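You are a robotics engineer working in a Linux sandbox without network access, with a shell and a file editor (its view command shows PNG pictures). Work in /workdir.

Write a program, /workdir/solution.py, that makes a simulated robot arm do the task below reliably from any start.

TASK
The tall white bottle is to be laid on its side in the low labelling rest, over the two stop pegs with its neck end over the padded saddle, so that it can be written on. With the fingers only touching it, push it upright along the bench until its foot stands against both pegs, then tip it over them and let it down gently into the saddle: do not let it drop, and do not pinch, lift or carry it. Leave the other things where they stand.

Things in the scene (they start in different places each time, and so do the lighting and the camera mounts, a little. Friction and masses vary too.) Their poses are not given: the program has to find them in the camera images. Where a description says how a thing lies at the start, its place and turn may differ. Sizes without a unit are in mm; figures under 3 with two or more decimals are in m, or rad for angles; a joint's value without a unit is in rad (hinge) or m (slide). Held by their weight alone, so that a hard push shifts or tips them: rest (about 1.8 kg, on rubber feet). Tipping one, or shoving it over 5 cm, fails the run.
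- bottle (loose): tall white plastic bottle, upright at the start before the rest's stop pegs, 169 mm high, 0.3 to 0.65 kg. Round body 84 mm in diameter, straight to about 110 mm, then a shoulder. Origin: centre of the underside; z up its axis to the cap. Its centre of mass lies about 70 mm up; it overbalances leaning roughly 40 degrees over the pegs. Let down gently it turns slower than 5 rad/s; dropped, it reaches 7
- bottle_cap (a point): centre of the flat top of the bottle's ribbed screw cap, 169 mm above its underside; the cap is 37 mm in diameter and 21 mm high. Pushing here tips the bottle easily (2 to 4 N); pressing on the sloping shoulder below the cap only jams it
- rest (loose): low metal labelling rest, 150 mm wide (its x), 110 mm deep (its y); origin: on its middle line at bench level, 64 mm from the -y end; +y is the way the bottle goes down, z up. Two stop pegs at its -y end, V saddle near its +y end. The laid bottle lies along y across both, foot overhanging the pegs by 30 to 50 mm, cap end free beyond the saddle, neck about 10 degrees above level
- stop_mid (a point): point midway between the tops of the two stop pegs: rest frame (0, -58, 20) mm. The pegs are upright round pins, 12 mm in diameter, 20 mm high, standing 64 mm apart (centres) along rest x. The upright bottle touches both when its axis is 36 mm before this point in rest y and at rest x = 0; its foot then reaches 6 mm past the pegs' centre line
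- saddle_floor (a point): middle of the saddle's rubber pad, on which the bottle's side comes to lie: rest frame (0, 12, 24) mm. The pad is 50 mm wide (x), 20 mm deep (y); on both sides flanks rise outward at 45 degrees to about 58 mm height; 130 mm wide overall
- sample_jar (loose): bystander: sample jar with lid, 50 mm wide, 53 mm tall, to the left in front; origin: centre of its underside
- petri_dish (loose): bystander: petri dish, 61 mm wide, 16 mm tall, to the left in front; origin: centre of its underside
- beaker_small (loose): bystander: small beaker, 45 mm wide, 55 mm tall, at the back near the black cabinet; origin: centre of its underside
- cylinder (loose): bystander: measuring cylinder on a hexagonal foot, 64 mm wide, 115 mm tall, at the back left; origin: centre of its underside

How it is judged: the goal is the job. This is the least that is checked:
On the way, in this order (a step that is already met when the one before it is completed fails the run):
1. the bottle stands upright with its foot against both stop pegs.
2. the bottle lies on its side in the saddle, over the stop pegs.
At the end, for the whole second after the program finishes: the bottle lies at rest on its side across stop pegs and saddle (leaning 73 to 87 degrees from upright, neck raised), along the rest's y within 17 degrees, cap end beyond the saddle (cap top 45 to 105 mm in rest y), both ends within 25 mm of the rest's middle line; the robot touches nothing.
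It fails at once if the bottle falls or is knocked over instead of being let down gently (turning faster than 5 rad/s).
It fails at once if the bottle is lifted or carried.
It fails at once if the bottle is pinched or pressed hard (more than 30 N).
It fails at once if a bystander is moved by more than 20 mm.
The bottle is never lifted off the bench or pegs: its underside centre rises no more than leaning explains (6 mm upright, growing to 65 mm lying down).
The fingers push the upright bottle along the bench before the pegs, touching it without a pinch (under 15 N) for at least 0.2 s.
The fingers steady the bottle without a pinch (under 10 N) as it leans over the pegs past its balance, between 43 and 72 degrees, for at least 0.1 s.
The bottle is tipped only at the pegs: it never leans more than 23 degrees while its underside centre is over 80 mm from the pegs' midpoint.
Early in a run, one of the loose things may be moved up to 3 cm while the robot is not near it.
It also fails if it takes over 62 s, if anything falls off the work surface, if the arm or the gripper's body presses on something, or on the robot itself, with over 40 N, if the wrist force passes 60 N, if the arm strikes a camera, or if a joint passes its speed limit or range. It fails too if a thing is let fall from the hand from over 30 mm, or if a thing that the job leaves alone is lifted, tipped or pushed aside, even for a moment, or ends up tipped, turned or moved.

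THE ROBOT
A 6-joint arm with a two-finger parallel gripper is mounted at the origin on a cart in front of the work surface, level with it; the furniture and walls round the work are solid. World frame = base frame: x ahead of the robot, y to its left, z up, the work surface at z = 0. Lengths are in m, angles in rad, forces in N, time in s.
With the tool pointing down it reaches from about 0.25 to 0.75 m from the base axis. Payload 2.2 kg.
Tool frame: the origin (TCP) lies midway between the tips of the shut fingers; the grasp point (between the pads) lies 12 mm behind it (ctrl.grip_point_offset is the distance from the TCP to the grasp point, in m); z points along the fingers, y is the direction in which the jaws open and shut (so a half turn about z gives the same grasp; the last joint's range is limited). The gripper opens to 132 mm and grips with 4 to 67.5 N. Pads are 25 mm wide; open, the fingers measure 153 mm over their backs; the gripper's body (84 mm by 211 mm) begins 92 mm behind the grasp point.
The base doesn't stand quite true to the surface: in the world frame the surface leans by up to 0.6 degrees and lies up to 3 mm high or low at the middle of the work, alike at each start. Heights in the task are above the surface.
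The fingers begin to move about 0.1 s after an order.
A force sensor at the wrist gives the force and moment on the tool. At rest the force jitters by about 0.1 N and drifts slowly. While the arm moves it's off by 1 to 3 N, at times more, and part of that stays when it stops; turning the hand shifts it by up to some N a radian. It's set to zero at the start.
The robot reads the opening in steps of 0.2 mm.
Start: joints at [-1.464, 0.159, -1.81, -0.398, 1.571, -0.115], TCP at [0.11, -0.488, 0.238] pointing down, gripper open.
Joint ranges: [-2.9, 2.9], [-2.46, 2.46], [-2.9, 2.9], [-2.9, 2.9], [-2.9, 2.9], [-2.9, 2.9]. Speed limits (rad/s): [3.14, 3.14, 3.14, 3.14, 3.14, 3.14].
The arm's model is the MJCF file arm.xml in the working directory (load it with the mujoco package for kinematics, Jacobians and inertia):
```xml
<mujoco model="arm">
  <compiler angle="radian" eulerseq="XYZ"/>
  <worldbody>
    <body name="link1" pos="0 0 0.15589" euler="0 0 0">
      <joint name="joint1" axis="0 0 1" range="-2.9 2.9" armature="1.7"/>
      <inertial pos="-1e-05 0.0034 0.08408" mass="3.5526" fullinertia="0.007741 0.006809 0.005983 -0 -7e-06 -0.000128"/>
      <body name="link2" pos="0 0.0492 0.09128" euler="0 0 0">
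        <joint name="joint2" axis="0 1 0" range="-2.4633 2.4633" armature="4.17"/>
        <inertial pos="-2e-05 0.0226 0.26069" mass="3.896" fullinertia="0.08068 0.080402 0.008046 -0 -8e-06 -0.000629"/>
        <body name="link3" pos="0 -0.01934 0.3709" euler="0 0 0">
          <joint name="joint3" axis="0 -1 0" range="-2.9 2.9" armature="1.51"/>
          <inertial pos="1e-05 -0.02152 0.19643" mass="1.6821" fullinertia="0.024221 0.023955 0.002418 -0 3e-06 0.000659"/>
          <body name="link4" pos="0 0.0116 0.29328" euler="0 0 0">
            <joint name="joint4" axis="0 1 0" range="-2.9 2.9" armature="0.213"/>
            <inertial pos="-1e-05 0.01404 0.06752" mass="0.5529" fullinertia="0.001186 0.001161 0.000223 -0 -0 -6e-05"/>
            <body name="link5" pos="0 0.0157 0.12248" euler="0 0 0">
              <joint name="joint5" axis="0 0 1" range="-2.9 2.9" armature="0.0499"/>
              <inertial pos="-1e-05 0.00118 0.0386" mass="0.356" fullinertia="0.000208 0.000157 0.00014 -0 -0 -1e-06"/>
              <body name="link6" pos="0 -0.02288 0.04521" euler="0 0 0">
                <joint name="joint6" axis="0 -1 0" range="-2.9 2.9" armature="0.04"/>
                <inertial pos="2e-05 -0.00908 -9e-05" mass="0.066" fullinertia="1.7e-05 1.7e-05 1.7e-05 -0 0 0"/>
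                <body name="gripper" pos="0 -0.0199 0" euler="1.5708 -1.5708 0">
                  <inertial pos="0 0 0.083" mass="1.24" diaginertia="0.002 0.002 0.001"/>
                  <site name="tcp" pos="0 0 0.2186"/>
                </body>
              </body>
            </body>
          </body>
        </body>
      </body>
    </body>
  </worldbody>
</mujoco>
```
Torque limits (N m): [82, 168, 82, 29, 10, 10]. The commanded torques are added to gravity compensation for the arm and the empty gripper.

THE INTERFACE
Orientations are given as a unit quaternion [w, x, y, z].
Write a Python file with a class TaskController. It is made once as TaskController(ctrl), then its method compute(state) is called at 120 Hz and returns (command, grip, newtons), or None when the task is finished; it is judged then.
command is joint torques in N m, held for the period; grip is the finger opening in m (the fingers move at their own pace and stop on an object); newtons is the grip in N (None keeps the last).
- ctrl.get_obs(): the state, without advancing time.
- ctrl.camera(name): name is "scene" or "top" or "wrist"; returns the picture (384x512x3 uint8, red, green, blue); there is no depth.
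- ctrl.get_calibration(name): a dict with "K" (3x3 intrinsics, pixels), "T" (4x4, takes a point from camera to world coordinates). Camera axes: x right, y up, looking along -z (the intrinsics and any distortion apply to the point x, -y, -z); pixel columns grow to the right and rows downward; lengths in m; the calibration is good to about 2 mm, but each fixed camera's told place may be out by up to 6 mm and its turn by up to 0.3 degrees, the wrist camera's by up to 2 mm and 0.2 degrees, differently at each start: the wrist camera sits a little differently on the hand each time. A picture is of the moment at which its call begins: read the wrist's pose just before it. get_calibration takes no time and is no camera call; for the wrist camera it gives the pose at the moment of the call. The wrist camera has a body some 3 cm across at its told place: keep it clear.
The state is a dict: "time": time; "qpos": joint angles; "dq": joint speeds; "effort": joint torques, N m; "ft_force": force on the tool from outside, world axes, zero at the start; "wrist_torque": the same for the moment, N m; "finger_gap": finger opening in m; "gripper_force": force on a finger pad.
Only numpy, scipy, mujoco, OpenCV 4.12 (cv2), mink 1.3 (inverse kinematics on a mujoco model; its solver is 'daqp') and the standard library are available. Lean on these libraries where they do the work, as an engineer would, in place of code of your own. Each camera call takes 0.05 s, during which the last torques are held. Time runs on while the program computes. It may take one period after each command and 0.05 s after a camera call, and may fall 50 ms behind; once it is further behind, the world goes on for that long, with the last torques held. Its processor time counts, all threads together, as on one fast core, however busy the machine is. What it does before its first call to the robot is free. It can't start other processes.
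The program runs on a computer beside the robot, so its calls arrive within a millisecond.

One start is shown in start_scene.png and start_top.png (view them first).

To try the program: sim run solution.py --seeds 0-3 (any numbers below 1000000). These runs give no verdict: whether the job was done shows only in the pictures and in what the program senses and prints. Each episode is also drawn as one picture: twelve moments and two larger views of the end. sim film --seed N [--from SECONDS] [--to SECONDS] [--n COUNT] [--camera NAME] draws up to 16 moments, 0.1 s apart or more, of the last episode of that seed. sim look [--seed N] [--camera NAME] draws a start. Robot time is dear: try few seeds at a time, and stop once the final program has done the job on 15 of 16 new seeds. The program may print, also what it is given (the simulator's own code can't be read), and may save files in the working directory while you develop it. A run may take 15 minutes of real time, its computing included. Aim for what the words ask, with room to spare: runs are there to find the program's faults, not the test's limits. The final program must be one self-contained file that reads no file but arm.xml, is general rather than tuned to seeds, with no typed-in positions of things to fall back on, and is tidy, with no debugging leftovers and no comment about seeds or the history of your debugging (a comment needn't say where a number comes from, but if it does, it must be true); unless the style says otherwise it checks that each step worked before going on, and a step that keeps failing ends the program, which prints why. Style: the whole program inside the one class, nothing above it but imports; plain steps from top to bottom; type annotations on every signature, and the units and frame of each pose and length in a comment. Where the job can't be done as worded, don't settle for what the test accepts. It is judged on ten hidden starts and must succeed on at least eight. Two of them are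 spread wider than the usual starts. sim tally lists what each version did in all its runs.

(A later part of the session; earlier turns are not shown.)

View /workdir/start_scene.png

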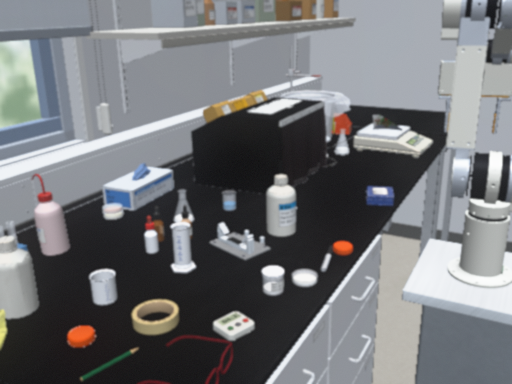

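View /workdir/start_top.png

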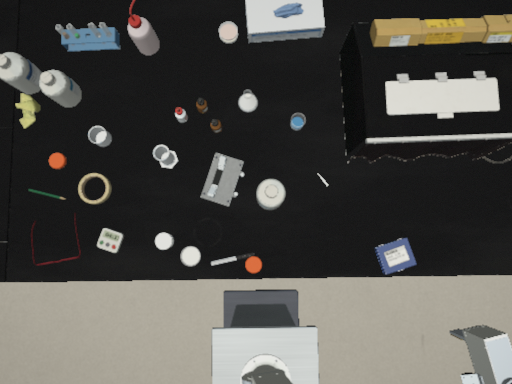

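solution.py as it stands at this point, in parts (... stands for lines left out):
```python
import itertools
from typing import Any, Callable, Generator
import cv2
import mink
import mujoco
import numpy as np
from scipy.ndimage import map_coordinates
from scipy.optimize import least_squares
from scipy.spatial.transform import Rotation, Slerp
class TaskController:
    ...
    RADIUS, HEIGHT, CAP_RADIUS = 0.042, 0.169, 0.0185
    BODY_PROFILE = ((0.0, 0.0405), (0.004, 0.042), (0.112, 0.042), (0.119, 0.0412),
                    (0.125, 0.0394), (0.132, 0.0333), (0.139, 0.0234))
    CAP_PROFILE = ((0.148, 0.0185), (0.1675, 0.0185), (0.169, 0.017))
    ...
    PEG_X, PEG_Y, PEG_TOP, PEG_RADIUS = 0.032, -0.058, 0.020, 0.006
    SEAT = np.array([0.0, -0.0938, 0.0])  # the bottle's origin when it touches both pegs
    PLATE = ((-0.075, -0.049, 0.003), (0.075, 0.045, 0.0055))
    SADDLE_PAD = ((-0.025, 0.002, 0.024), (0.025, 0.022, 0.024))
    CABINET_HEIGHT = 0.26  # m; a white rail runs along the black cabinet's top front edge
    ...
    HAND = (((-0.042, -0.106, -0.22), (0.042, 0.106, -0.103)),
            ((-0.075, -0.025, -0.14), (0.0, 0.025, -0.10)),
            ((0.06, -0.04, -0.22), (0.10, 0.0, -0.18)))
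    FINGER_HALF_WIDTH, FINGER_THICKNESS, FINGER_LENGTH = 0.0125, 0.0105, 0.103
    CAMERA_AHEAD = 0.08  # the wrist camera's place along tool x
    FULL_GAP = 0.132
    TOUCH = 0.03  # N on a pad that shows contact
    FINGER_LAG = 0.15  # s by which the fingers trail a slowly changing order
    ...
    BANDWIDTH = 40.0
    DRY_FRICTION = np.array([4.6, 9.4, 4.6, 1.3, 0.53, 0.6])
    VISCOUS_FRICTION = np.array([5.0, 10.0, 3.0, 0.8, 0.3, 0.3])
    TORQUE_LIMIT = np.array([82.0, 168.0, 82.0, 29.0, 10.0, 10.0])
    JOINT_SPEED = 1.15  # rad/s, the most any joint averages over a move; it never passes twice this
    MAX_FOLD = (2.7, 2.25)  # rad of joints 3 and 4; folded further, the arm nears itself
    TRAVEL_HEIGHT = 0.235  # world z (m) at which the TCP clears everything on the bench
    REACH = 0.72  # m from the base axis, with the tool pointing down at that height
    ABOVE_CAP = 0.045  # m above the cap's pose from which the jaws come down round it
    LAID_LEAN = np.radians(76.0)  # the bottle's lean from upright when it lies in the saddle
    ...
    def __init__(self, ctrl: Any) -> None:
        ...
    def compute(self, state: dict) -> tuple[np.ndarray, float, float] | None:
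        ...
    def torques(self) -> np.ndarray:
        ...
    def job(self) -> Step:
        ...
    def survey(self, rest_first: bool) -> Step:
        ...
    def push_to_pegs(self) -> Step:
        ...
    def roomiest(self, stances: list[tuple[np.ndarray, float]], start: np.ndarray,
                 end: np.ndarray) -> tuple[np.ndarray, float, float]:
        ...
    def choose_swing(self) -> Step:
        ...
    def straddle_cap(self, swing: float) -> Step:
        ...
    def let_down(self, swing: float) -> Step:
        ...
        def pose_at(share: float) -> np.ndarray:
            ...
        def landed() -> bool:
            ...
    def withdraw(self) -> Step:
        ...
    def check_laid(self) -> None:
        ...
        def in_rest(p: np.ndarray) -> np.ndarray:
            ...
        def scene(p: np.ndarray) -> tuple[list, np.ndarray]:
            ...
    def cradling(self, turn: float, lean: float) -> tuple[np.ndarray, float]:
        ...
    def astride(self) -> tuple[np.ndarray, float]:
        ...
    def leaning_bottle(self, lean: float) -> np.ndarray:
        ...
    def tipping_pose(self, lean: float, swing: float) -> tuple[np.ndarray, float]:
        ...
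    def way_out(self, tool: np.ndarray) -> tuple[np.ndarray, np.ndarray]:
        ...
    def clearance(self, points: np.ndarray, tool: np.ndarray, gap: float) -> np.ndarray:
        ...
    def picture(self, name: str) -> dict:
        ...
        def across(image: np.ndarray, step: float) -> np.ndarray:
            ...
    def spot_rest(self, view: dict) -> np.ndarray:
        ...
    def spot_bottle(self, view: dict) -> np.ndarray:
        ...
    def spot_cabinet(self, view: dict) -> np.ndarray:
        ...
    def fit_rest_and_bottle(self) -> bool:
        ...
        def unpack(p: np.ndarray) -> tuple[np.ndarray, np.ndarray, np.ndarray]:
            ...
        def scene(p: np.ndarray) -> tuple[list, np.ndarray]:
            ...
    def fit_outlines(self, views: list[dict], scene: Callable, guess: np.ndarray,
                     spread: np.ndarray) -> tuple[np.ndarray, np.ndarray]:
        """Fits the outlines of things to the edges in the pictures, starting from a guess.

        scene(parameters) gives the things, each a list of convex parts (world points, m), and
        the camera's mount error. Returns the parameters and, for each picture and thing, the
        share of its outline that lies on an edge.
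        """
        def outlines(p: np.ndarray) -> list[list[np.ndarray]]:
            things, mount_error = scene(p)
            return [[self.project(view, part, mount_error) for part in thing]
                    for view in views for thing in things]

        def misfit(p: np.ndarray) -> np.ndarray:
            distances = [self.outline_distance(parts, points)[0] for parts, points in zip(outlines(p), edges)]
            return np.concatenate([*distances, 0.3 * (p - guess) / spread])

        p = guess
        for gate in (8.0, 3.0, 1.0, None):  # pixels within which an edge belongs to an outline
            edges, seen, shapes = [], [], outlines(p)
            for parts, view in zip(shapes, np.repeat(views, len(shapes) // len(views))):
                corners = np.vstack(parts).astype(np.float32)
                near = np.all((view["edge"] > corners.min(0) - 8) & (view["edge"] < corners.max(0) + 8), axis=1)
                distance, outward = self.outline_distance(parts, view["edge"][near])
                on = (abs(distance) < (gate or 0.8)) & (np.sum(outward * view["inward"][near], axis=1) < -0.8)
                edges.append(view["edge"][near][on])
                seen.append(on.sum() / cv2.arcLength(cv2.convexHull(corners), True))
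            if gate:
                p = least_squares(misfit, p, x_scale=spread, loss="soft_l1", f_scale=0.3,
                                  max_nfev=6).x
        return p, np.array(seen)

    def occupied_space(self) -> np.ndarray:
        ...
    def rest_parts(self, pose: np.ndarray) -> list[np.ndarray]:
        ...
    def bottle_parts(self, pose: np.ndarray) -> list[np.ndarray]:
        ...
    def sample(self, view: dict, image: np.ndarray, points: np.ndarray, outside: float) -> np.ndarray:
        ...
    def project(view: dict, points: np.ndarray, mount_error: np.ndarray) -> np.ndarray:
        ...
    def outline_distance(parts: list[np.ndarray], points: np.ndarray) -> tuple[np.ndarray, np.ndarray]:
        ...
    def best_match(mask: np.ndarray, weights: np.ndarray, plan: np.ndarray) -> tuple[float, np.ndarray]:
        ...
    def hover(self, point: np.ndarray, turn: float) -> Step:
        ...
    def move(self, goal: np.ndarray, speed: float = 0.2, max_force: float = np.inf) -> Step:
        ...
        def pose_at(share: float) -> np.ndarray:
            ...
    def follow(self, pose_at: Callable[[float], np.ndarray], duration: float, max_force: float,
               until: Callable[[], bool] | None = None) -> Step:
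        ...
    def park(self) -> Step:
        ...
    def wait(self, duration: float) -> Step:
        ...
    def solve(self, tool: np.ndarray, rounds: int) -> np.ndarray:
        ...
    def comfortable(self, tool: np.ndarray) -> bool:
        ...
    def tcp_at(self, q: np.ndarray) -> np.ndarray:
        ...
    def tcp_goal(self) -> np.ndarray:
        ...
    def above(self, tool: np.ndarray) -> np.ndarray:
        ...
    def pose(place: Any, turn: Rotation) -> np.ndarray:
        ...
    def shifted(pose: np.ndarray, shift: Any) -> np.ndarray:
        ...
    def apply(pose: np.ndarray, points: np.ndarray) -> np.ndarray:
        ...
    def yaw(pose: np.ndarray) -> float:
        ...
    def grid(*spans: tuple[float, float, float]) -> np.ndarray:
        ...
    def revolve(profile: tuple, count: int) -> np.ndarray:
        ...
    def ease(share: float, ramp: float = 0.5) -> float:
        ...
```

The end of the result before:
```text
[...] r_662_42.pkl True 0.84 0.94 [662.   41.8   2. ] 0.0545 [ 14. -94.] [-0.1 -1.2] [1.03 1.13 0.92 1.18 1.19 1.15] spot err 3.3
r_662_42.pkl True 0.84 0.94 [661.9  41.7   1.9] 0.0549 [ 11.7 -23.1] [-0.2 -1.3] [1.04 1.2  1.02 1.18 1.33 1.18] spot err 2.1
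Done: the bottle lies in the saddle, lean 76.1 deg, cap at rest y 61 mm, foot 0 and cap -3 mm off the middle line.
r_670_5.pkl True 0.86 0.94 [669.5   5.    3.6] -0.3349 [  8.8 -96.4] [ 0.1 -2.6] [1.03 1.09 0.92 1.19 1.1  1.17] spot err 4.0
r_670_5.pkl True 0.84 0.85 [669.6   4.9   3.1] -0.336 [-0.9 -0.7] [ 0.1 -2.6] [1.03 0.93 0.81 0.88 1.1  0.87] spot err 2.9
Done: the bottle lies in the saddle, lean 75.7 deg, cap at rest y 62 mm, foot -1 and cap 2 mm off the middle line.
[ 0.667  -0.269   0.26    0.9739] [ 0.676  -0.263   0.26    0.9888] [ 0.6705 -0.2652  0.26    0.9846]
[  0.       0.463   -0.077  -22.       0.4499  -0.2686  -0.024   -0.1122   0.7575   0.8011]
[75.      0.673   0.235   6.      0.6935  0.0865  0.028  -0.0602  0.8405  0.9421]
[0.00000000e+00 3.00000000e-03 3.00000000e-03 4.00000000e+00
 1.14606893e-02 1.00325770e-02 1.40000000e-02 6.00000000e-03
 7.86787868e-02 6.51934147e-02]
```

```bash
cd /workdir; sed -i 's/for gate in (8.0, 3.0, 1.0, None)/for gate in (8.0, 4.0, 2.0, 1.0, None)/' solution.py; cat -n solution.py | sed -n 1,345p
```

```bash
cd /workdir; cat -n solution.py | sed -n '346,$p'
```

```text
     1	import itertools
     2	from typing import Any, Callable, Generator
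     3	
     4	import cv2
     5	import mink
     6	import mujoco
     7	import numpy as np
     8	from scipy.ndimage import map_coordinates
     9	from scipy.optimize import least_squares
    10	from scipy.spatial.transform import Rotation, Slerp
    11	
    12	
    13	class TaskController:
    14	    """Pushes the bottle against the rest's pegs, then tips it over them into the saddle.
    15	
    16	    Two fingertips push the bottle's foot to the pegs. The hand then takes the cap loosely
    17	    between its jaws: the rear finger tips the bottle, and past its balance the cap leans on
    18	    the front finger, which lowers it. The jaws never close on the bottle.
    19	
    20	    Lengths are in m, angles in rad, forces in N, times in s. A pose is a 4x4 matrix. Frames:
    21	    world (robot base), rest (y the way the bottle goes down, z up), bottle (origin under
    22	    its foot, z to the cap) and tool (origin at the TCP, z along the fingers, y across the
    23	    jaws). Each step is a generator that yields once per control period.
    24	    """
    25	
    26	    Step = Generator[None, None, Any]
    27	
    28	    # Bottle, in its own frame (m). Profiles are (height, radius) pairs.
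    29	    RADIUS, HEIGHT, CAP_RADIUS = 0.042, 0.169, 0.0185
    30	    BODY_PROFILE = ((0.0, 0.0405), (0.004, 0.042), (0.112, 0.042), (0.119, 0.0412),
    31	                    (0.125, 0.0394), (0.132, 0.0333), (0.139, 0.0234))
    32	    CAP_PROFILE = ((0.148, 0.0185), (0.1675, 0.0185), (0.169, 0.017))
    33	
    34	    # Rest, in its own frame (m). Boxes are (low corner, high corner).
    35	    PEG_X, PEG_Y, PEG_TOP, PEG_RADIUS = 0.032, -0.058, 0.020, 0.006
    36	    SEAT = np.array([0.0, -0.0938, 0.0])  # the bottle's origin when it touches both pegs
    37	    PLATE = ((-0.075, -0.049, 0.003), (0.075, 0.045, 0.0055))
    38	    SADDLE_PAD = ((-0.025, 0.002, 0.024), (0.025, 0.022, 0.024))
    39	
    40	    CABINET_HEIGHT = 0.26  # m; a white rail runs along the black cabinet's top front edge
    41	
    42	    # Hand, in the tool frame (m): boxes round the body, its bracket and the wrist camera.
    43	    HAND = (((-0.042, -0.106, -0.22), (0.042, 0.106, -0.103)),
    44	            ((-0.075, -0.025, -0.14), (0.0, 0.025, -0.10)),
    45	            ((0.06, -0.04, -0.22), (0.10, 0.0, -0.18)))
    46	    FINGER_HALF_WIDTH, FINGER_THICKNESS, FINGER_LENGTH = 0.0125, 0.0105, 0.103
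    47	    CAMERA_AHEAD = 0.08  # the wrist camera's place along tool x
    48	    FULL_GAP = 0.132
    49	    TOUCH = 0.03  # N on a pad that shows contact
    50	    FINGER_LAG = 0.15  # s by which the fingers trail a slowly changing order
    51	
    52	    # Arm: servo bandwidth (rad/s), dry (N m) and viscous (N m s) joint friction.
    53	    BANDWIDTH = 40.0
    54	    DRY_FRICTION = np.array([4.6, 9.4, 4.6, 1.3, 0.53, 0.6])
    55	    VISCOUS_FRICTION = np.array([5.0, 10.0, 3.0, 0.8, 0.3, 0.3])
    56	    TORQUE_LIMIT = np.array([82.0, 168.0, 82.0, 29.0, 10.0, 10.0])
    57	    JOINT_SPEED = 1.15  # rad/s, the most any joint averages over a move; it never passes twice this
    58	    MAX_FOLD = (2.7, 2.25)  # rad of joints 3 and 4; folded further, the arm nears itself
    59	
    60	    TRAVEL_HEIGHT = 0.235  # world z (m) at which the TCP clears everything on the bench
    61	    REACH = 0.72  # m from the base axis, with the tool pointing down at that height
    62	    ABOVE_CAP = 0.045  # m above the cap's pose from which the jaws come down round it
    63	    LAID_LEAN = np.radians(76.0)  # the bottle's lean from upright when it lies in the saddle
    64	
    65	    # ------------------------------------------------------------------ control loop
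    66	
    67	    def __init__(self, ctrl: Any) -> None:
    68	        self.ctrl = ctrl
    69	        self.model = mujoco.MjModel.from_xml_path("arm.xml")
    70	        self.data = mujoco.MjData(self.model)
    71	        self.kinematics = mink.Configuration(self.model)
    72	        self.tcp_task = mink.FrameTask("tcp", "site", position_cost=1.0, orientation_cost=0.3)
    73	        self.state = ctrl.get_obs()
    74	        self.q_goal = np.array(self.state["qpos"])  # joint angles (rad)
    75	        self.dq_goal = np.zeros(6)  # joint speeds (rad/s)
    76	        self.gap = self.FULL_GAP  # ordered finger opening (m)
    77	        self.parked = True  # no torque: joint friction holds the arm while pictures are worked on
    78	        self.force = np.zeros(3)  # smoothed wrist force, world axes (N)
    79	        self.rest = np.eye(4)  # pose of the rest in the world
    80	        self.bottle = np.zeros(3)  # the upright bottle's origin in the world (m)
    81	        self.cabinet = np.zeros((0, 3))  # world points (m) that fill the cabinet's near corner
    82	        self.mount_error = np.zeros(2)  # wrist camera's shift along its own x and y (m)
    83	        self.views: list[dict] = []  # the pictures of the latest survey
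    84	        self.steps = self.job()
    85	
    86	    def compute(self, state: dict) -> tuple[np.ndarray, float, float] | None:
    87	        self.state = state
    88	        self.force += 0.25 * (np.asarray(state["ft_force"]) - self.force)
    89	        try:
    90	            next(self.steps)
    91	        except StopIteration:
    92	            return None
    93	        except RuntimeError as reason:
    94	            print(f"Stopped at {state['time']:.1f} s: {reason}")
    95	            return None
    96	        return self.torques(), self.gap, 10.0
    97	
    98	    def torques(self) -> np.ndarray:
    99	        """Joint torques (N m): inertia-scaled PD control plus friction compensation."""
   100	        if self.parked:
   101	            return np.zeros(6)
   102	        self.data.qpos[:] = self.state["qpos"]
   103	        mujoco.mj_forward(self.model, self.data)
   104	        error = self.q_goal - self.state["qpos"]
   105	        wanted = self.BANDWIDTH**2 * error + 1.5 * self.BANDWIDTH * (self.dq_goal - self.state["dq"])
   106	        torque = np.zeros(6)
   107	        mujoco.mj_mulM(self.model, self.data, torque, wanted)
   108	        torque += self.DRY_FRICTION * np.tanh((self.dq_goal + 15.0 * error) / 0.01)
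   109	        torque += self.VISCOUS_FRICTION * self.dq_goal
   110	        return np.clip(torque, -self.TORQUE_LIMIT, self.TORQUE_LIMIT)
   111	
   112	    # ------------------------------------------------------------------ the job
   113	
   114	    def job(self) -> Step:
   115	        # 1. Find the rest and the bottle: roughly from the top camera, then with the wrist's.
   116	        yield from self.park()
   117	        top = self.picture("top")
   118	        self.rest = self.spot_rest(top)
   119	        self.bottle = self.spot_bottle(top)
   120	        self.cabinet = self.spot_cabinet(top)
   121	        yield from self.survey(rest_first=True)
   122	
   123	        # 2. Push the bottle along the bench until it stands against both pegs.
   124	        for allowed_gap in (0.003, 0.004, 0.004):  # m; the pictures overstate it by up to 2 mm
   125	            yield from self.push_to_pegs()
   126	            yield from self.survey(rest_first=False)
   127	            x, y, _ = self.apply(np.linalg.inv(self.rest), self.bottle)  # rest frame (m)
   128	            gaps = np.hypot([x + self.PEG_X, x - self.PEG_X], y - self.PEG_Y) - self.RADIUS - self.PEG_RADIUS
   129	            print(f"Pushed: gaps to the pegs {gaps[0] * 1e3:.1f} and {gaps[1] * 1e3:.1f} mm.")
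   130	            if gaps.max() < allowed_gap:
   131	                break
   132	        else:
   133	            raise RuntimeError("three pushes did not bring the bottle against both pegs")
   134	
   135	        # 3. Put the jaws loosely round the cap, the hand swung clear of what stands near.
   136	        for _ in range(2):
   137	            swing = yield from self.choose_swing()
   138	            if (yield from self.straddle_cap(swing)):
   139	                break
   140	            yield from self.survey(rest_first=False)
   141	        else:
   142	            raise RuntimeError("the fingers keep meeting something on their way down beside the cap")
   143	
   144	        # 4. Tip the bottle over the pegs and let it down until the saddle takes its weight.
   145	        yield from self.let_down(swing)
   146	        yield from self.park()
   147	        self.views = [self.picture("wrist")]
   148	
   149	        # 5. Take the hand away and check how the bottle lies.
   150	        yield from self.withdraw()
   151	        yield from self.hover(self.rest[:3, 3], turn=0.0)
   152	        self.views.append(self.picture("wrist"))
   153	        self.check_laid()
   154	
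   155	    def survey(self, rest_first: bool) -> Step:
   156	        """Measures the rest and the upright bottle in three wrist pictures.
   157	
   158	        One is taken with the hand turned, which shows up the error of the camera's mount.
   159	        """
   160	        stations = ["rest", "bottle", "turned"] if rest_first else ["turned", "bottle", "rest"]
   161	        self.gap = 0.04
   162	        for _ in range(3):
   163	            self.views = []
   164	            for station in stations:
   165	                between = (2 * self.apply(self.rest, self.SEAT) + self.bottle) / 3  # world (m)
   166	                point = {"rest": self.rest[:3, 3], "bottle": self.bottle, "turned": between}[station]
   167	                yield from self.hover(point, turn=1.05 if station == "turned" else 0.0)
   168	                self.views.append(self.picture("wrist"))
   169	                if station == "rest":
   170	                    self.rest = self.spot_rest(self.views[-1])
   171	                if station == "bottle":
   172	                    self.bottle = self.spot_bottle(self.views[-1])
   173	            if self.fit_rest_and_bottle():
   174	                return
   175	            print("The pictures do not agree; looking again.")
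   176	        raise RuntimeError("cannot make out the rest and an upright bottle")
   177	
   178	    def push_to_pegs(self) -> Step:
   179	        """Pushes the bottle low down, in a straight line, towards its seat against the pegs."""
   180	        x, y, _ = self.apply(np.linalg.inv(self.rest), self.bottle) - self.SEAT  # rest frame (m)
   181	        distance = np.hypot(x, y)  # m
   182	        line = self.rest @ self.pose(self.SEAT, Rotation.from_euler("z", np.arctan2(x, abs(y))))  # world
   183	        start, short, near, beyond = (self.shifted(line, -to_go * line[:3, 1])  # world poses of the bottle
   184	                                      for to_go in (distance + 0.009, 0.023, 0.004, -0.007))
   185	
   186	        # Square behind the bottle is best. Near the cabinet the hand turns and leans to the
   187	        # robot's side; near the robot it leans away to unfold the arm. A cornered bottle is
   188	        # first brought out with one pad, which steers poorly and so stops short of the pegs.
   189	        cradles = [self.cradling(turn, lean) for turn, lean in
   190	                   ((0.0, 0.0), (0.25, 0.15), (0.42, 0.3), (-0.3, -0.3), (0.42, 0.45), (0.42, 0.58))]
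   191	        tool, self.gap, room = self.roomiest(cradles, start, beyond)
   192	        cornered = room < 0.008 and distance > 0.045
   193	        if cornered:
   194	            tool, self.gap, room = self.roomiest([self.astride(), *cradles], start, short)
   195	
   196	        yield from self.move(self.above(start @ tool))
   197	        if not (yield from self.move(start @ tool, speed=0.12, max_force=7.0)):
   198	            print("The hand met something on its way down behind the bottle.")
   199	            self.cabinet += (-0.02, 0.02, 0.0)  # give it a wider berth (world, m)
   200	            yield from self.move(self.above(self.tcp_goal()))
   201	            return
   202	
   203	        # Slide it most of the way, then creep on until the force rises at the pegs.
   204	        if (yield from self.move((short if cornered else near) @ tool, speed=0.035, max_force=11.0)) and not cornered:
   205	            yield from self.move(beyond @ tool, speed=0.006, max_force=4.0 if distance > 0.008 else 7.0)
   206	        self.bottle = (self.tcp_goal() @ np.linalg.inv(tool))[:3, 3]
   207	        yield from self.wait(0.2)
   208	        back = self.shifted(self.tcp_goal(), -0.009 * line[:3, 1])  # world
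   209	        yield from self.move(back, speed=0.03)
   210	        yield from self.move(self.above(back))
   211	
   212	    def roomiest(self, stances: list[tuple[np.ndarray, float]], start: np.ndarray,
   213	                 end: np.ndarray) -> tuple[np.ndarray, float, float]:
   214	        """The first stance with ample room (else most) for a push between the bottle's world poses.
   215	
   216	        A stance is a tool pose (bottle frame) and an opening (m). The room (m) that it leaves
   217	        to the cabinet is returned with it.
   218	        """
   219	        options = []
   220	        for tool, gap in stances:
   221	            path = [start @ tool, (start + end) / 2 @ tool, end @ tool]  # world
   222	            room = min(self.clearance(self.cabinet, pose, gap).min(initial=0.02) for pose in path)
   223	            if all(self.comfortable(pose) and self.comfortable(self.above(pose)) for pose in path[::2]):
   224	                options.append((tool, gap, room))
   225	                if room >= 0.02:
   226	                    break
   227	        if not options:
   228	            raise RuntimeError("the arm cannot reach behind the bottle")
   229	        return options[np.argmax([room for _, _, room in options])]
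   230	
   231	    def choose_swing(self) -> Step:
   232	        """Finds the hand's sideways lean (rad) that best clears the things beyond the saddle."""
   233	        yield from self.hover(self.apply(self.rest, np.array([-0.03, 0.16, 0.0])), turn=0.0)
   234	        self.views.append(self.picture("wrist"))
   235	        things = self.occupied_space()
   236	        costs = {}
   237	        for swing in np.radians([0, 15, 30, 42, 47, 52, -15, -30, -42, -52]):
   238	            path = [self.tipping_pose(share * self.LAID_LEAN, swing) for share in (0, 0.4, 0.6, 0.7, 0.8, 0.9, 1)]
   239	            poses = [pose for pose, _ in path]  # world
   240	            poses += [self.shifted(poses[0], (0, 0, self.ABOVE_CAP)), *self.way_out(poses[-1])]
   241	            if all(self.comfortable(pose) for pose in poses):
   242	                room = np.min([self.clearance(things, pose, gap) for pose, gap in path], axis=0)  # m
   243	                costs[swing] = np.sum(np.maximum(1.0 - room / 0.025, 0.0) ** 3) + abs(swing)
   244	        if not costs:
   245	            raise RuntimeError("the arm cannot reach over the rest")
   246	        return min(costs, key=costs.get)
   247	
   248	    def straddle_cap(self, swing: float) -> Step:
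   249	        """Lowers the jaws round the cap and narrows them short of touching; False if blocked."""
   250	        start, loose_gap = self.tipping_pose(0.0, swing)  # world pose, m
   251	        above = self.shifted(start, (0, 0, self.ABOVE_CAP))
   252	        self.gap = loose_gap + 0.016
   253	        yield from self.move(above)
   254	        if (yield from self.move(start, speed=0.05, max_force=5.0)):
   255	            self.gap = loose_gap
   256	            yield from self.wait(0.4)
   257	            if self.state["gripper_force"] < 1.5:
   258	                return True
   259	        print("The fingers met something beside the cap.")
   260	        self.gap = loose_gap + 0.016
   261	        yield from self.move(above, speed=0.05)
   262	        return False
   263	
   264	    def let_down(self, swing: float) -> Step:
   265	        """Leads the cap over and down until the front pad no longer bears it."""
   266	        duration = 11.0  # s
   267	        last_lean = self.LAID_LEAN + np.radians(5.0)  # the path runs on in case it lands late
   268	        felt = []  # whether a pad bears the cap, for each period since well past the balance
   269	        lean = 0.0
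   270	
   271	        def pose_at(share: float) -> np.ndarray:
   272	            nonlocal lean
   273	            lean = last_lean * self.ease(share, ramp=0.2)
   274	            lean_soon = last_lean * self.ease(share + self.FINGER_LAG / duration, ramp=0.2)
   275	            self.gap = self.tipping_pose(lean_soon, swing)[1]
   276	            if lean > np.radians(48.0):
   277	                felt.append(self.state["gripper_force"] > self.TOUCH)
   278	            return self.tipping_pose(lean, swing)[0]
   279	
   280	        def landed() -> bool:
   281	            return lean > self.LAID_LEAN - np.radians(3.0) and not any(felt[-15:])
   282	
   283	        if not (yield from self.follow(pose_at, duration, max_force=15.0, until=landed)):
   284	            raise RuntimeError("the bottle jammed while being tipped; the hand stays to steady it")
   285	        print(f"Tipped: the front finger bore the cap for {np.mean(felt[:-15]):.0%} of the let-down.")
   286	
   287	        # Ease the finger away from the cap; if the cap follows, the bottle is not yet down.
   288	        for _ in range(4):
   289	            tool = self.tcp_goal()  # world
   290	            yield from self.move(self.shifted(tool, -0.002 * tool[:3, 1]), speed=0.01)
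   291	            if self.state["gripper_force"] < self.TOUCH:
   292	                return
   293	        raise RuntimeError("the saddle has not taken the bottle's weight; the hand stays to steady it")
   294	
   295	    def withdraw(self) -> Step:
   296	        """Draws the front finger out from under the cap and lifts the hand."""
   297	        out, up = self.way_out(self.tcp_goal())
   298	        yield from self.move(out, speed=0.05)
   299	        yield from self.move(up, speed=0.15)
   300	
   301	    def check_laid(self) -> None:
   302	        """Measures the laid bottle in the latest pictures and reports how it lies."""
   303	        def in_rest(p: np.ndarray) -> np.ndarray:
   304	            """Pose of the bottle in the rest frame, from its origin (m), turn and lean (rad)."""
   305	            return self.pose(p[:3], Rotation.from_euler("ZX", [p[3], -p[4]]))
   306	
   307	        def scene(p: np.ndarray) -> tuple[list, np.ndarray]:
   308	            return [self.bottle_parts(self.rest @ in_rest(p))], self.mount_error
   309	
   310	        guess = np.r_[self.leaning_bottle(self.LAID_LEAN)[:3, 3], 0.0, self.LAID_LEAN]
   311	        p, seen = self.fit_outlines(self.views, scene, guess, np.array([0.01, 0.02, 0.005, 0.1, 0.05]))
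   312	        if seen.min() < 0.3:
   313	            raise RuntimeError("the bottle is not seen lying in the rest")
   314	        cap = self.apply(in_rest(p), np.array([0.0, 0.0, self.HEIGHT]))  # rest frame (m)
   315	        report = (f"lean {np.degrees(p[4]):.1f} deg, cap at rest y {cap[1] * 1e3:.0f} mm, "
   316	                  f"foot {p[0] * 1e3:.0f} and cap {cap[0] * 1e3:.0f} mm off the middle line")
   317	        if not (73 < np.degrees(p[4]) < 87 and 0.045 < cap[1] < 0.105 and max(abs(p[0]), abs(cap[0])) < 0.025):
   318	            raise RuntimeError(f"the bottle does not lie right: {report}")
   319	        print(f"Done: the bottle lies in the saddle, {report}.")
   320	
   321	    # ------------------------------------------------------------------ geometry of the moves
   322	
   323	    def cradling(self, turn: float, lean: float) -> tuple[np.ndarray, float]:
   324	        """Tool pose (bottle frame, pushed along y) and opening (m) for two fingertips to push it.
   325	
   326	        The hand is turned round the bottle and leant sideways (rad), both towards -x.
   327	        """
   328	        spread = 0.048  # m, level, between the two tips
   329	        behind = np.sqrt(self.RADIUS**2 - spread**2 / 4)  # m from the axis to the tips' front corners
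   330	        height = 0.022 + 0.036 * np.sin(abs(lean))  # m; leaves the lower tip 11 mm above the bench
   331	        tilt = np.radians(25.0) - 0.09 * abs(lean)  # backwards, so that the hand's body clears the shoulder
   332	        hand = Rotation.from_euler("YXZ", [-lean, tilt + np.pi, -np.pi / 2])
   333	        corners = self.pose((0, 0, 0), Rotation.from_euler("z", -turn)) @ self.pose((0, -behind, height), hand)
   334	        return self.shifted(corners, -self.FINGER_HALF_WIDTH * corners[:3, 0]), spread / np.cos(lean)
   335	
   336	    def astride(self) -> tuple[np.ndarray, float]:
   337	        """Tool pose (bottle frame, pushed along y) and opening (m) for the rear pad alone to push it.
   338	
   339	        The open jaws reach in from the -x side, so the hand needs little room behind the bottle.
   340	        """
   341	        gap = 0.11
   342	        hand = Rotation.from_euler("YX", [np.radians(-38.0), np.pi])
   343	        return self.pose((0.003, gap / 2 - self.RADIUS, 0.043), hand), gap
   344	
   345	    def leaning_bottle(self, lean: float) -> np.ndarray:
```

```text
   346	        """Pose, in the rest frame, of the bottle leaning (rad) on both pegs' top edges."""
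   347	        axis = np.array([0.0, np.sin(lean), np.cos(lean)])
   348	        under = np.array([0.0, np.cos(lean), -np.sin(lean)])
   349	        edge = np.linspace(0.0, np.pi / 2, 30)  # round a peg's top edge
   350	        across = self.PEG_X - self.PEG_RADIUS * np.cos(edge)
   351	        standoff = np.max(np.sqrt(self.RADIUS**2 - across**2) + self.PEG_RADIUS * np.sin(edge) * axis[2])
   352	        # The foot slides back on the bench until it overhangs the pegs by 38 mm, then lifts.
   353	        overhang = min((self.PEG_TOP - (self.RADIUS - standoff) * axis[1]) / axis[2], 0.038)
   354	        origin = np.array([0.0, self.PEG_Y, self.PEG_TOP]) - standoff * under - overhang * axis
   355	        return self.pose(origin, Rotation.from_euler("x", -lean))
   356	
   357	    def tipping_pose(self, lean: float, swing: float) -> tuple[np.ndarray, float]:
   358	        """World pose of the tool and finger opening (m) for the bottle at this lean (rad).
   359	
   360	        The hand tilts with the bottle, the cap loose between its jaws, until well past the
   361	        balance. Then the jaws open wide and the hand rises again about the cap's lower rim,
   362	        which stays on the front pad. swing (rad) turns the hand about the jaws' direction.
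   363	        """
   364	        degrees = np.degrees(lean)
   365	        tilt = np.radians(degrees - 3.0 * self.ease(degrees / 50.0)
   366	                          - 49.0 * self.ease((degrees - 47.0) / 35.0, ramp=0.12))
   367	        gap = 0.042 + (self.FULL_GAP - 0.042) * self.ease((degrees - 49.0) / 17.0, ramp=0.2)
   368	        rim = self.apply(self.leaning_bottle(lean), np.array([0.0, self.CAP_RADIUS, self.HEIGHT]))
   369	        hand = self.pose(rim, Rotation.from_euler("XYX", [-tilt, -swing, np.pi]))
   370	        play = 0.0025  # from the rim to the front pad (m)
   371	        depth = 0.0135 if swing else 0.016  # from the rim to the fingertip (m); swung, a corner dips
   372	        return self.rest @ hand @ self.pose((0, gap / 2 - play, depth), Rotation.identity()), gap
   373	
   374	    def way_out(self, tool: np.ndarray) -> tuple[np.ndarray, np.ndarray]:
   375	        """World poses that leave the laid bottle: back along the fingers, then straight up."""
   376	        out = self.shifted(tool, -0.04 * tool[:3, 2])
   377	        return out, self.shifted(out, (0, 0, 0.07))
   378	
   379	    def clearance(self, points: np.ndarray, tool: np.ndarray, gap: float) -> np.ndarray:
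   380	        """Signed distance (m) of world points from the hand at this world pose and opening (m)."""
   381	        side = gap / 2 + self.FINGER_THICKNESS
   382	        fingers = ((-self.FINGER_HALF_WIDTH, -side, -self.FINGER_LENGTH), (self.FINGER_HALF_WIDTH, side, 0))
   383	        local = self.apply(np.linalg.inv(tool), points)  # tool frame (m)
   384	        outside = np.array([np.maximum(low - local, local - high) for low, high in (*self.HAND, fingers)])
   385	        distance = np.linalg.norm(np.maximum(outside, 0.0), axis=2) + np.minimum(outside.max(axis=2), 0.0)
   386	        return distance.min(axis=0)
   387	
   388	    # ------------------------------------------------------------------ seeing
   389	
   390	    def picture(self, name: str) -> dict:
   391	        """Takes a picture: its calibration, brightness, mask of things and their outlines."""
   392	        view = dict(self.ctrl.get_calibration(name))
   393	        grey = cv2.GaussianBlur(self.ctrl.camera(name).max(axis=2).astype(np.float32), (0, 0), 0.7)
   394	        bench = self.sample(view, grey, self.grid((0.35, 0.8, 0.02), (-0.3, 0.4, 0.02), (0, 1, 1)), np.nan)
   395	        above_bench = grey - float(np.nanpercentile(bench, 35))
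   396	        view["mask"] = np.clip((above_bench - 25.0) / 90.0, 0.0, 1.0)  # bench 0, glare between, things 1
   397	
   398	        # Edges of light things on a dark ground, refined to the peak of the gradient (pixels).
   399	        gradient = np.dstack([cv2.Sobel(grey, cv2.CV_32F, 1, 0), cv2.Sobel(grey, cv2.CV_32F, 0, 1)])
   400	        slope = np.linalg.norm(gradient, axis=2)
   401	        rows, columns = np.nonzero(cv2.Canny(grey.astype(np.uint8), 50, 100, L2gradient=True))
   402	        edge = np.c_[columns, rows].astype(float)
   403	        inward = gradient[rows, columns] / slope[rows, columns, None]
   404	
   405	        def across(image: np.ndarray, step: float) -> np.ndarray:
   406	            return map_coordinates(image, (edge + step * inward).T[::-1], order=1, mode="nearest")
   407	
   408	        before, at, after = across(slope, -1), across(slope, 0), across(slope, 1)
   409	        peak = np.clip(0.5 * (after - before) / np.maximum(2 * at - before - after, 1e-6), -1, 1)
   410	        peak += 0.35  # blur makes light things look this much bigger
   411	        keep = across(grey, -3) < np.minimum(0.62 * across(grey, 3), across(grey, 3) - 35.0)
   412	        view["edge"], view["inward"] = (edge + peak[:, None] * inward)[keep], inward[keep]
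   413	        return view
   414	
   415	    def spot_rest(self, view: dict) -> np.ndarray:
   416	        """Rough world pose of the rest: the best match of its shape within the arm's reach."""
   417	        cell = 0.003
   418	        plan = self.grid((0.25, 0.9, cell), (-0.35, 0.5, cell), (0.01, 1, 1))[:, :, 0]  # world
   419	        mask = self.sample(view, view["mask"], plan, 0.0)
   420	        patch = self.grid((-0.102, 0.103, cell), (-0.102, 0.103, cell), (0, 1, 1))[:, :, 0]
   421	        best_score, best = 0.0, np.eye(4)
   422	        for yaw in np.radians(np.arange(-90, 91, 4)):
   423	            turn = Rotation.from_euler("z", yaw)
   424	            xy = (patch @ turn.as_matrix())[..., :2]  # rest frame
   425	            plate, pad = (np.all((xy > low[:2]) & (xy < high[:2]), axis=2)
   426	                          for low, high in (self.PLATE, self.SADDLE_PAD))
   427	            pegs = np.hypot(abs(xy[..., 0]) - self.PEG_X, xy[..., 1] - self.PEG_Y) < self.PEG_RADIUS
   428	            surround = (abs(xy[..., 0]) < 0.09) & (abs(xy[..., 1]) < 0.062) & ~plate & ~pegs
   429	            light = (plate & ~pad) | pegs
   430	            weights = light / light.sum() - 0.7 * surround / surround.sum() - 0.3 * pad / pad.sum()
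   431	            score, place = self.best_match(mask, weights, plan)
   432	            if score > best_score:
   433	                best_score, best = score, self.pose((*place[:2], self.rest[2, 3]), turn)
   434	        if best_score < 0.4:
   435	            raise RuntimeError("the rest is not in sight")
   436	        return best
   437	
   438	    def spot_bottle(self, view: dict) -> np.ndarray:
   439	        """Rough world place (m) of the upright bottle: a disc at shoulder height before the pegs."""
   440	        cell = 0.002
   441	        area = self.grid((-0.2, 0.2, cell), (-0.38, -0.01, cell), (0.112, 1, 1))[:, :, 0]  # rest frame
   442	        plan = self.apply(self.rest, area)
   443	        reach = np.linalg.norm(self.grid((-0.054, 0.055, cell), (-0.054, 0.055, cell), (0, 1, 1)), axis=3)[..., 0]
   444	        disc, ring = reach < self.RADIUS, (reach > self.RADIUS) & (reach < 0.054)
   445	        weights = disc / disc.sum() - 0.5 * ring / ring.sum()
   446	        score, place = self.best_match(self.sample(view, view["mask"], plan, 0.0), weights, plan)
   447	        if score < 0.6:
   448	            raise RuntimeError("no upright bottle is in sight before the pegs")
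   449	        return np.r_[place[:2], self.rest[2, 3]]
   450	
   451	    def spot_cabinet(self, view: dict) -> np.ndarray:
   452	        """World points (m) that fill the cabinet's corner, found by the left end of its rail."""
   453	        cell = 0.003
   454	        plan = self.grid((0.4, 1.0, cell), (-0.65, 0.2, cell), (self.CABINET_HEIGHT, 1, 1))[:, :, 0]  # world
   455	        patch = self.grid((-0.12, 0.121, cell), (-0.12, 0.121, cell), (0, 1, 1))[:, :, 0]
   456	        across, along = abs(patch[..., 0]), patch[..., 1]  # from the rail's end, world axes (m)
   457	        rail = (across < 0.005) & (along < 0)
   458	        beside = (across > 0.014) & (across < 0.03) & (along < 0)
   459	        past = (across < 0.005) & (along > 0) & (along < 0.03)
   460	        weights = rail / rail.sum() - beside / beside.sum() - 0.3 * past / past.sum()
   461	        score, corner = self.best_match(self.sample(view, view["mask"], plan, 0.0), weights, plan)
   462	        if score < 0.5:
   463	            print("The cabinet is not in sight; relying on the force sensor behind the bottle.")
   464	            return np.zeros((0, 3))
   465	        return corner + self.grid((0.0, 0.13, 0.012), (0.0, -0.2, -0.012), (0.0, -0.25, -0.012)).reshape(-1, 3)
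   466	
   467	    def fit_rest_and_bottle(self) -> bool:
   468	        """Refines the rest, the bottle and the camera's mount; True if all pictures agree."""
   469	        def unpack(p: np.ndarray) -> tuple[np.ndarray, np.ndarray, np.ndarray]:
   470	            """World poses of the rest and of the bottle on the same bench, and the mount error."""
   471	            rest = self.pose(p[:3], Rotation.from_euler("XYZ", p[3:6]))
   472	            return rest, rest @ self.pose((*p[6:8], 0.0), Rotation.identity()), p[8:]
   473	
   474	        def scene(p: np.ndarray) -> tuple[list, np.ndarray]:
   475	            rest, bottle, mount_error = unpack(p)
   476	            return [self.rest_parts(rest), self.bottle_parts(bottle)], mount_error
   477	
   478	        place = self.apply(np.linalg.inv(self.rest), self.bottle)  # rest frame (m)
   479	        guess = np.r_[self.rest[:3, 3], 0.0, 0.0, self.yaw(self.rest), place[:2], self.mount_error]
   480	        spread = np.array([0.01, 0.01, 0.003, 0.005, 0.005, 0.1, 0.01, 0.01, 0.002, 0.002])
   481	        p, seen = self.fit_outlines(self.views, scene, guess, spread)
   482	        if seen.min() < 0.55:
   483	            return False
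   484	        self.rest, bottle, self.mount_error = unpack(p)
   485	        self.bottle = bottle[:3, 3]
   486	        return True
   487	
   488	    def fit_outlines(self, views: list[dict], scene: Callable, guess: np.ndarray,
   489	                     spread: np.ndarray) -> tuple[np.ndarray, np.ndarray]:
   490	        """Fits the outlines of things to the edges in the pictures, starting from a guess.
   491	
   492	        scene(parameters) gives the things, each a list of convex parts (world points, m), and
   493	        the camera's mount error. Returns the parameters and, for each picture and thing, the
   494	        share of its outline that lies on an edge.
   495	        """
   496	        def outlines(p: np.ndarray) -> list[list[np.ndarray]]:
   497	            things, mount_error = scene(p)
   498	            return [[self.project(view, part, mount_error) for part in thing]
   499	                    for view in views for thing in things]
   500	
   501	        def misfit(p: np.ndarray) -> np.ndarray:
   502	            distances = [self.outline_distance(parts, points)[0] for parts, points in zip(outlines(p), edges)]
   503	            return np.concatenate([*distances, 0.3 * (p - guess) / spread])
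   504	
   505	        p = guess
   506	        for gate in (8.0, 4.0, 2.0, 1.0, None):  # pixels within which an edge belongs to an outline
   507	            edges, seen, shapes = [], [], outlines(p)
   508	            for parts, view in zip(shapes, np.repeat(views, len(shapes) // len(views))):
   509	                corners = np.vstack(parts).astype(np.float32)
   510	                near = np.all((view["edge"] > corners.min(0) - 8) & (view["edge"] < corners.max(0) + 8), axis=1)
   511	                distance, outward = self.outline_distance(parts, view["edge"][near])
   512	                on = (abs(distance) < (gate or 0.8)) & (np.sum(outward * view["inward"][near], axis=1) < -0.8)
   513	                edges.append(view["edge"][near][on])
   514	                seen.append(on.sum() / cv2.arcLength(cv2.convexHull(corners), True))
   515	            if gate:
   516	                p = least_squares(misfit, p, x_scale=spread, loss="soft_l1", f_scale=0.3,
   517	                                  max_nfev=6).x
   518	        return p, np.array(seen)
   519	
   520	    def occupied_space(self) -> np.ndarray:
   521	        """World points (m) beyond the saddle where no picture shows bare bench behind."""
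   522	        area = self.grid((-0.24, 0.24, 0.006), (0.07, 0.3, 0.006), (0.035, 0.15, 0.008))  # rest frame
   523	        points = self.apply(self.rest, area.reshape(-1, 3))
   524	        fixed = [self.picture("scene"), self.picture("top")]
   525	        for view, margin in [(view, 3) for view in self.views] + [(view, 7) for view in fixed]:
   526	            mask = cv2.dilate(view["mask"], np.ones((margin, margin)))  # covers calibration error
   527	            points = points[self.sample(view, mask, points, 1.0) > 0.25]
   528	        return points
   529	
   530	    def rest_parts(self, pose: np.ndarray) -> list[np.ndarray]:
   531	        """The plate and pegs of the rest at this world pose, as world points (m)."""
   532	        peg = self.revolve(((0.003, self.PEG_RADIUS), (self.PEG_TOP, self.PEG_RADIUS)), 16)
   533	        plate = np.array(list(itertools.product(*zip(*self.PLATE))))
   534	        parts = (plate, peg + (-self.PEG_X, self.PEG_Y, 0), peg + (self.PEG_X, self.PEG_Y, 0))
   535	        return [self.apply(pose, part) for part in parts]
   536	
   537	    def bottle_parts(self, pose: np.ndarray) -> list[np.ndarray]:
   538	        """The body and cap of the bottle at this world pose, as world points (m)."""
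   539	        return [self.apply(pose, self.revolve(profile, 40)) for profile in (self.BODY_PROFILE, self.CAP_PROFILE)]
   540	
   541	    def sample(self, view: dict, image: np.ndarray, points: np.ndarray, outside: float) -> np.ndarray:
   542	        """The image's values where world points (m) appear in the view."""
   543	        pixels = self.project(view, points.reshape(-1, 3), np.zeros(2))
   544	        return map_coordinates(image, pixels.T[::-1], order=1, cval=outside).reshape(points.shape[:-1])
   545	
   546	    @staticmethod
   547	    def project(view: dict, points: np.ndarray, mount_error: np.ndarray) -> np.ndarray:
   548	        """Pixel (column, row) of world points (m), the camera shifted along its x and y (m)."""
   549	        local = (points - view["T"][:3, 3]) @ view["T"][:3, :3] - np.r_[mount_error, 0.0]
   550	        pixels = (local * (1, -1, -1)) @ view["K"].T
   551	        return pixels[:, :2] / pixels[:, 2:]
   552	
   553	    @staticmethod
   554	    def outline_distance(parts: list[np.ndarray], points: np.ndarray) -> tuple[np.ndarray, np.ndarray]:
   555	        """Signed distance (pixels) of points from the convex parts' outline, and its normal there."""
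   556	        distance, outward = np.full(len(points), np.inf), np.zeros((len(points), 2))
   557	        for part in parts:
   558	            hull = part[cv2.convexHull(part.astype(np.float32), returnPoints=False)[:, 0]]
   559	            normals = (np.roll(hull, -1, axis=0) - hull)[:, ::-1] * (1, -1)
   560	            normals /= np.linalg.norm(normals, axis=1, keepdims=True)
   561	            sides = points @ normals.T - np.sum(hull * normals, axis=1)
   562	            nearer = sides.max(axis=1) < distance
   563	            distance[nearer] = sides.max(axis=1)[nearer]
   564	            outward[nearer] = normals[sides.argmax(axis=1)[nearer]]
   565	        return distance, outward
   566	
   567	    @staticmethod
   568	    def best_match(mask: np.ndarray, weights: np.ndarray, plan: np.ndarray) -> tuple[float, np.ndarray]:
   569	        """Highest weighted sum over a plan view's mask, and the world point (m) where it is."""
   570	        scores = cv2.matchTemplate(mask, weights.astype(np.float32), cv2.TM_CCORR)
   571	        _, score, _, (column, row) = cv2.minMaxLoc(scores)
   572	        return score, plan[row + len(weights) // 2, column + len(weights) // 2]
   573	
   574	    # ------------------------------------------------------------------ moving
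   575	
   576	    def hover(self, point: np.ndarray, turn: float) -> Step:
   577	        """Parks the wrist camera above a world point (m), the hand turned (rad) from rest x."""
   578	        hand = Rotation.from_euler("ZX", [self.yaw(self.rest) + turn, np.pi])
   579	        place = point[:2] - self.CAMERA_AHEAD * hand.as_matrix()[:2, 0]  # of the TCP, world x, y (m)
   580	        place *= min(1.0, self.REACH / np.linalg.norm(place))
   581	        yield from self.move(self.pose((*place, self.TRAVEL_HEIGHT), hand), speed=0.3)
   582	        yield from self.park()
   583	
   584	    def move(self, goal: np.ndarray, speed: float = 0.2, max_force: float = np.inf) -> Step:
   585	        """Moves the tool straight to a world pose at about this speed (m/s); False if blocked."""
   586	        start = self.tcp_goal()  # world
   587	        turning = Slerp([0, 1], Rotation.from_matrix([start[:3, :3], goal[:3, :3]]))
   588	        shift = goal[:3, 3] - start[:3, 3]  # world (m)
   589	        joint_travel = np.abs(self.solve(goal, rounds=10) - self.q_goal).max()  # rad
   590	        duration = 0.4 + max(np.linalg.norm(shift) / speed, joint_travel / self.JOINT_SPEED)
   591	        ramp = min(0.5, 0.5 / duration)
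   592	
   593	        def pose_at(share: float) -> np.ndarray:
   594	            done = self.ease(share, ramp)
   595	            return self.pose(start[:3, 3] + done * shift, turning(done))
   596	
   597	        return (yield from self.follow(pose_at, duration, max_force))
   598	
   599	    def follow(self, pose_at: Callable[[float], np.ndarray], duration: float, max_force: float,
   600	               until: Callable[[], bool] | None = None) -> Step:
   601	        """Leads the tool along world poses; stops with False if the force changes by max_force."""
   602	        self.parked = False
   603	        yield  # lets the clock catch up after any long computation
   604	        began = last = self.state["time"]
   605	        force_before = self.force.copy()
   606	        while last < began + duration and not (until and until()):
   607	            yield
   608	            now = self.state["time"]
   609	            if np.linalg.norm(self.force - force_before) > max_force:
   610	                self.dq_goal = np.zeros(6)
   611	                return False
   612	            q = self.solve(pose_at(min((now - began) / duration, 1.0)), rounds=2)
   613	            period = max(now - last, 1e-3)
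   614	            self.dq_goal = np.clip((q - self.q_goal) / period, -2 * self.JOINT_SPEED, 2 * self.JOINT_SPEED)
   615	            self.q_goal, last = self.q_goal + self.dq_goal * period, now
   616	        self.dq_goal = np.zeros(6)
   617	        if np.abs(self.q_goal - self.state["qpos"]).max() > 0.05:
   618	            raise RuntimeError("the arm does not follow its path")
   619	        return True
   620	
   621	    def park(self) -> Step:
   622	        yield from self.wait(0.15)
   623	        self.parked = True
   624	        yield from self.wait(0.05)
   625	
   626	    def wait(self, duration: float) -> Step:
   627	        until = self.state["time"] + duration
   628	        while self.state["time"] < until:
   629	            yield
   630	
   631	    def solve(self, tool: np.ndarray, rounds: int) -> np.ndarray:
   632	        """Joint angles (rad) for a world pose of the tool, starting from the present goal."""
   633	        self.kinematics.update(self.q_goal)
   634	        self.tcp_task.set_target(mink.SE3.from_matrix(tool))
   635	        for _ in range(rounds):
   636	            step = mink.solve_ik(self.kinematics, [self.tcp_task], 1.0, "daqp", damping=1e-6, limits=[])
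   637	            self.kinematics.integrate_inplace(step / max(1.0, np.abs(step).max() / 0.4), 1.0)
   638	        return np.clip(self.kinematics.q, self.model.jnt_range[:, 0] + 0.05, self.model.jnt_range[:, 1] - 0.05)
   639	
   640	    def comfortable(self, tool: np.ndarray) -> bool:
   641	        """Whether the arm reaches this world pose of the tool, neither stretched nor folded up."""
   642	        q = self.solve(tool, rounds=12)
   643	        reached = np.abs(self.tcp_at(q) - tool).max() < 1e-3
   644	        return bool(reached and q[2] < -0.5 and np.all(abs(q[2:4]) < self.MAX_FOLD))
   645	
   646	    def tcp_at(self, q: np.ndarray) -> np.ndarray:
   647	        """World pose of the tool at these joint angles (rad)."""
   648	        self.kinematics.update(q)
   649	        return self.kinematics.get_transform_frame_to_world("tcp", "site").as_matrix()
   650	
   651	    def tcp_goal(self) -> np.ndarray:
   652	        """World pose of the tool that the servo is holding."""
   653	        return self.tcp_at(self.q_goal)
   654	
   655	    def above(self, tool: np.ndarray) -> np.ndarray:
   656	        """The world pose raised to travelling height."""
   657	        return self.shifted(tool, (0, 0, self.TRAVEL_HEIGHT - tool[2, 3]))
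   658	
   659	    # ------------------------------------------------------------------ small helpers
   660	
   661	    @staticmethod
   662	    def pose(place: Any, turn: Rotation) -> np.ndarray:
   663	        matrix = np.eye(4)
   664	        matrix[:3, :3], matrix[:3, 3] = turn.as_matrix(), place
   665	        return matrix
   666	
   667	    @staticmethod
   668	    def shifted(pose: np.ndarray, shift: Any) -> np.ndarray:
   669	        """The pose moved by a shift (m) along the axes of the frame it is given in."""
   670	        moved = pose.copy()
   671	        moved[:3, 3] += shift
   672	        return moved
   673	
   674	    @staticmethod
   675	    def apply(pose: np.ndarray, points: np.ndarray) -> np.ndarray:
   676	        return points @ pose[:3, :3].T + pose[:3, 3]
   677	
   678	    @staticmethod
   679	    def yaw(pose: np.ndarray) -> float:
   680	        return float(np.arctan2(pose[1, 0], pose[0, 0]))
   681	
   682	    @staticmethod
   683	    def grid(*spans: tuple[float, float, float]) -> np.ndarray:
   684	        """Points of a grid, from (start, stop, step) along x, y and z."""
   685	        return np.stack(np.meshgrid(*(np.arange(*span) for span in spans), indexing="ij"), axis=-1)
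   686	
   687	    @staticmethod
   688	    def revolve(profile: tuple, count: int) -> np.ndarray:
   689	        """Points on rings about the z axis, from (height, radius) pairs."""
   690	        angle = np.linspace(0, 2 * np.pi, count, endpoint=False)
   691	        height, radius = np.repeat(profile, count, axis=0).T
   692	        angle = np.tile(angle, len(profile))
   693	        return np.c_[radius * np.cos(angle), radius * np.sin(angle), height]
   694	
   695	    @staticmethod
   696	    def ease(share: float, ramp: float = 0.5) -> float:
   697	        """Rises from 0 to 1 as share does, speeding up and slowing down over a ramp at each end."""
   698	        share = min(max(share, 0.0), 1.0)
   699	        if share > 0.5:
   700	            return 1.0 - TaskController.ease(1.0 - share, ramp)
   701	        speeding = min(share, ramp)
   702	        return (share - speeding / 2 - ramp / (2 * np.pi) * np.sin(np.pi * speeding / ramp)) / (1.0 - ramp)
```

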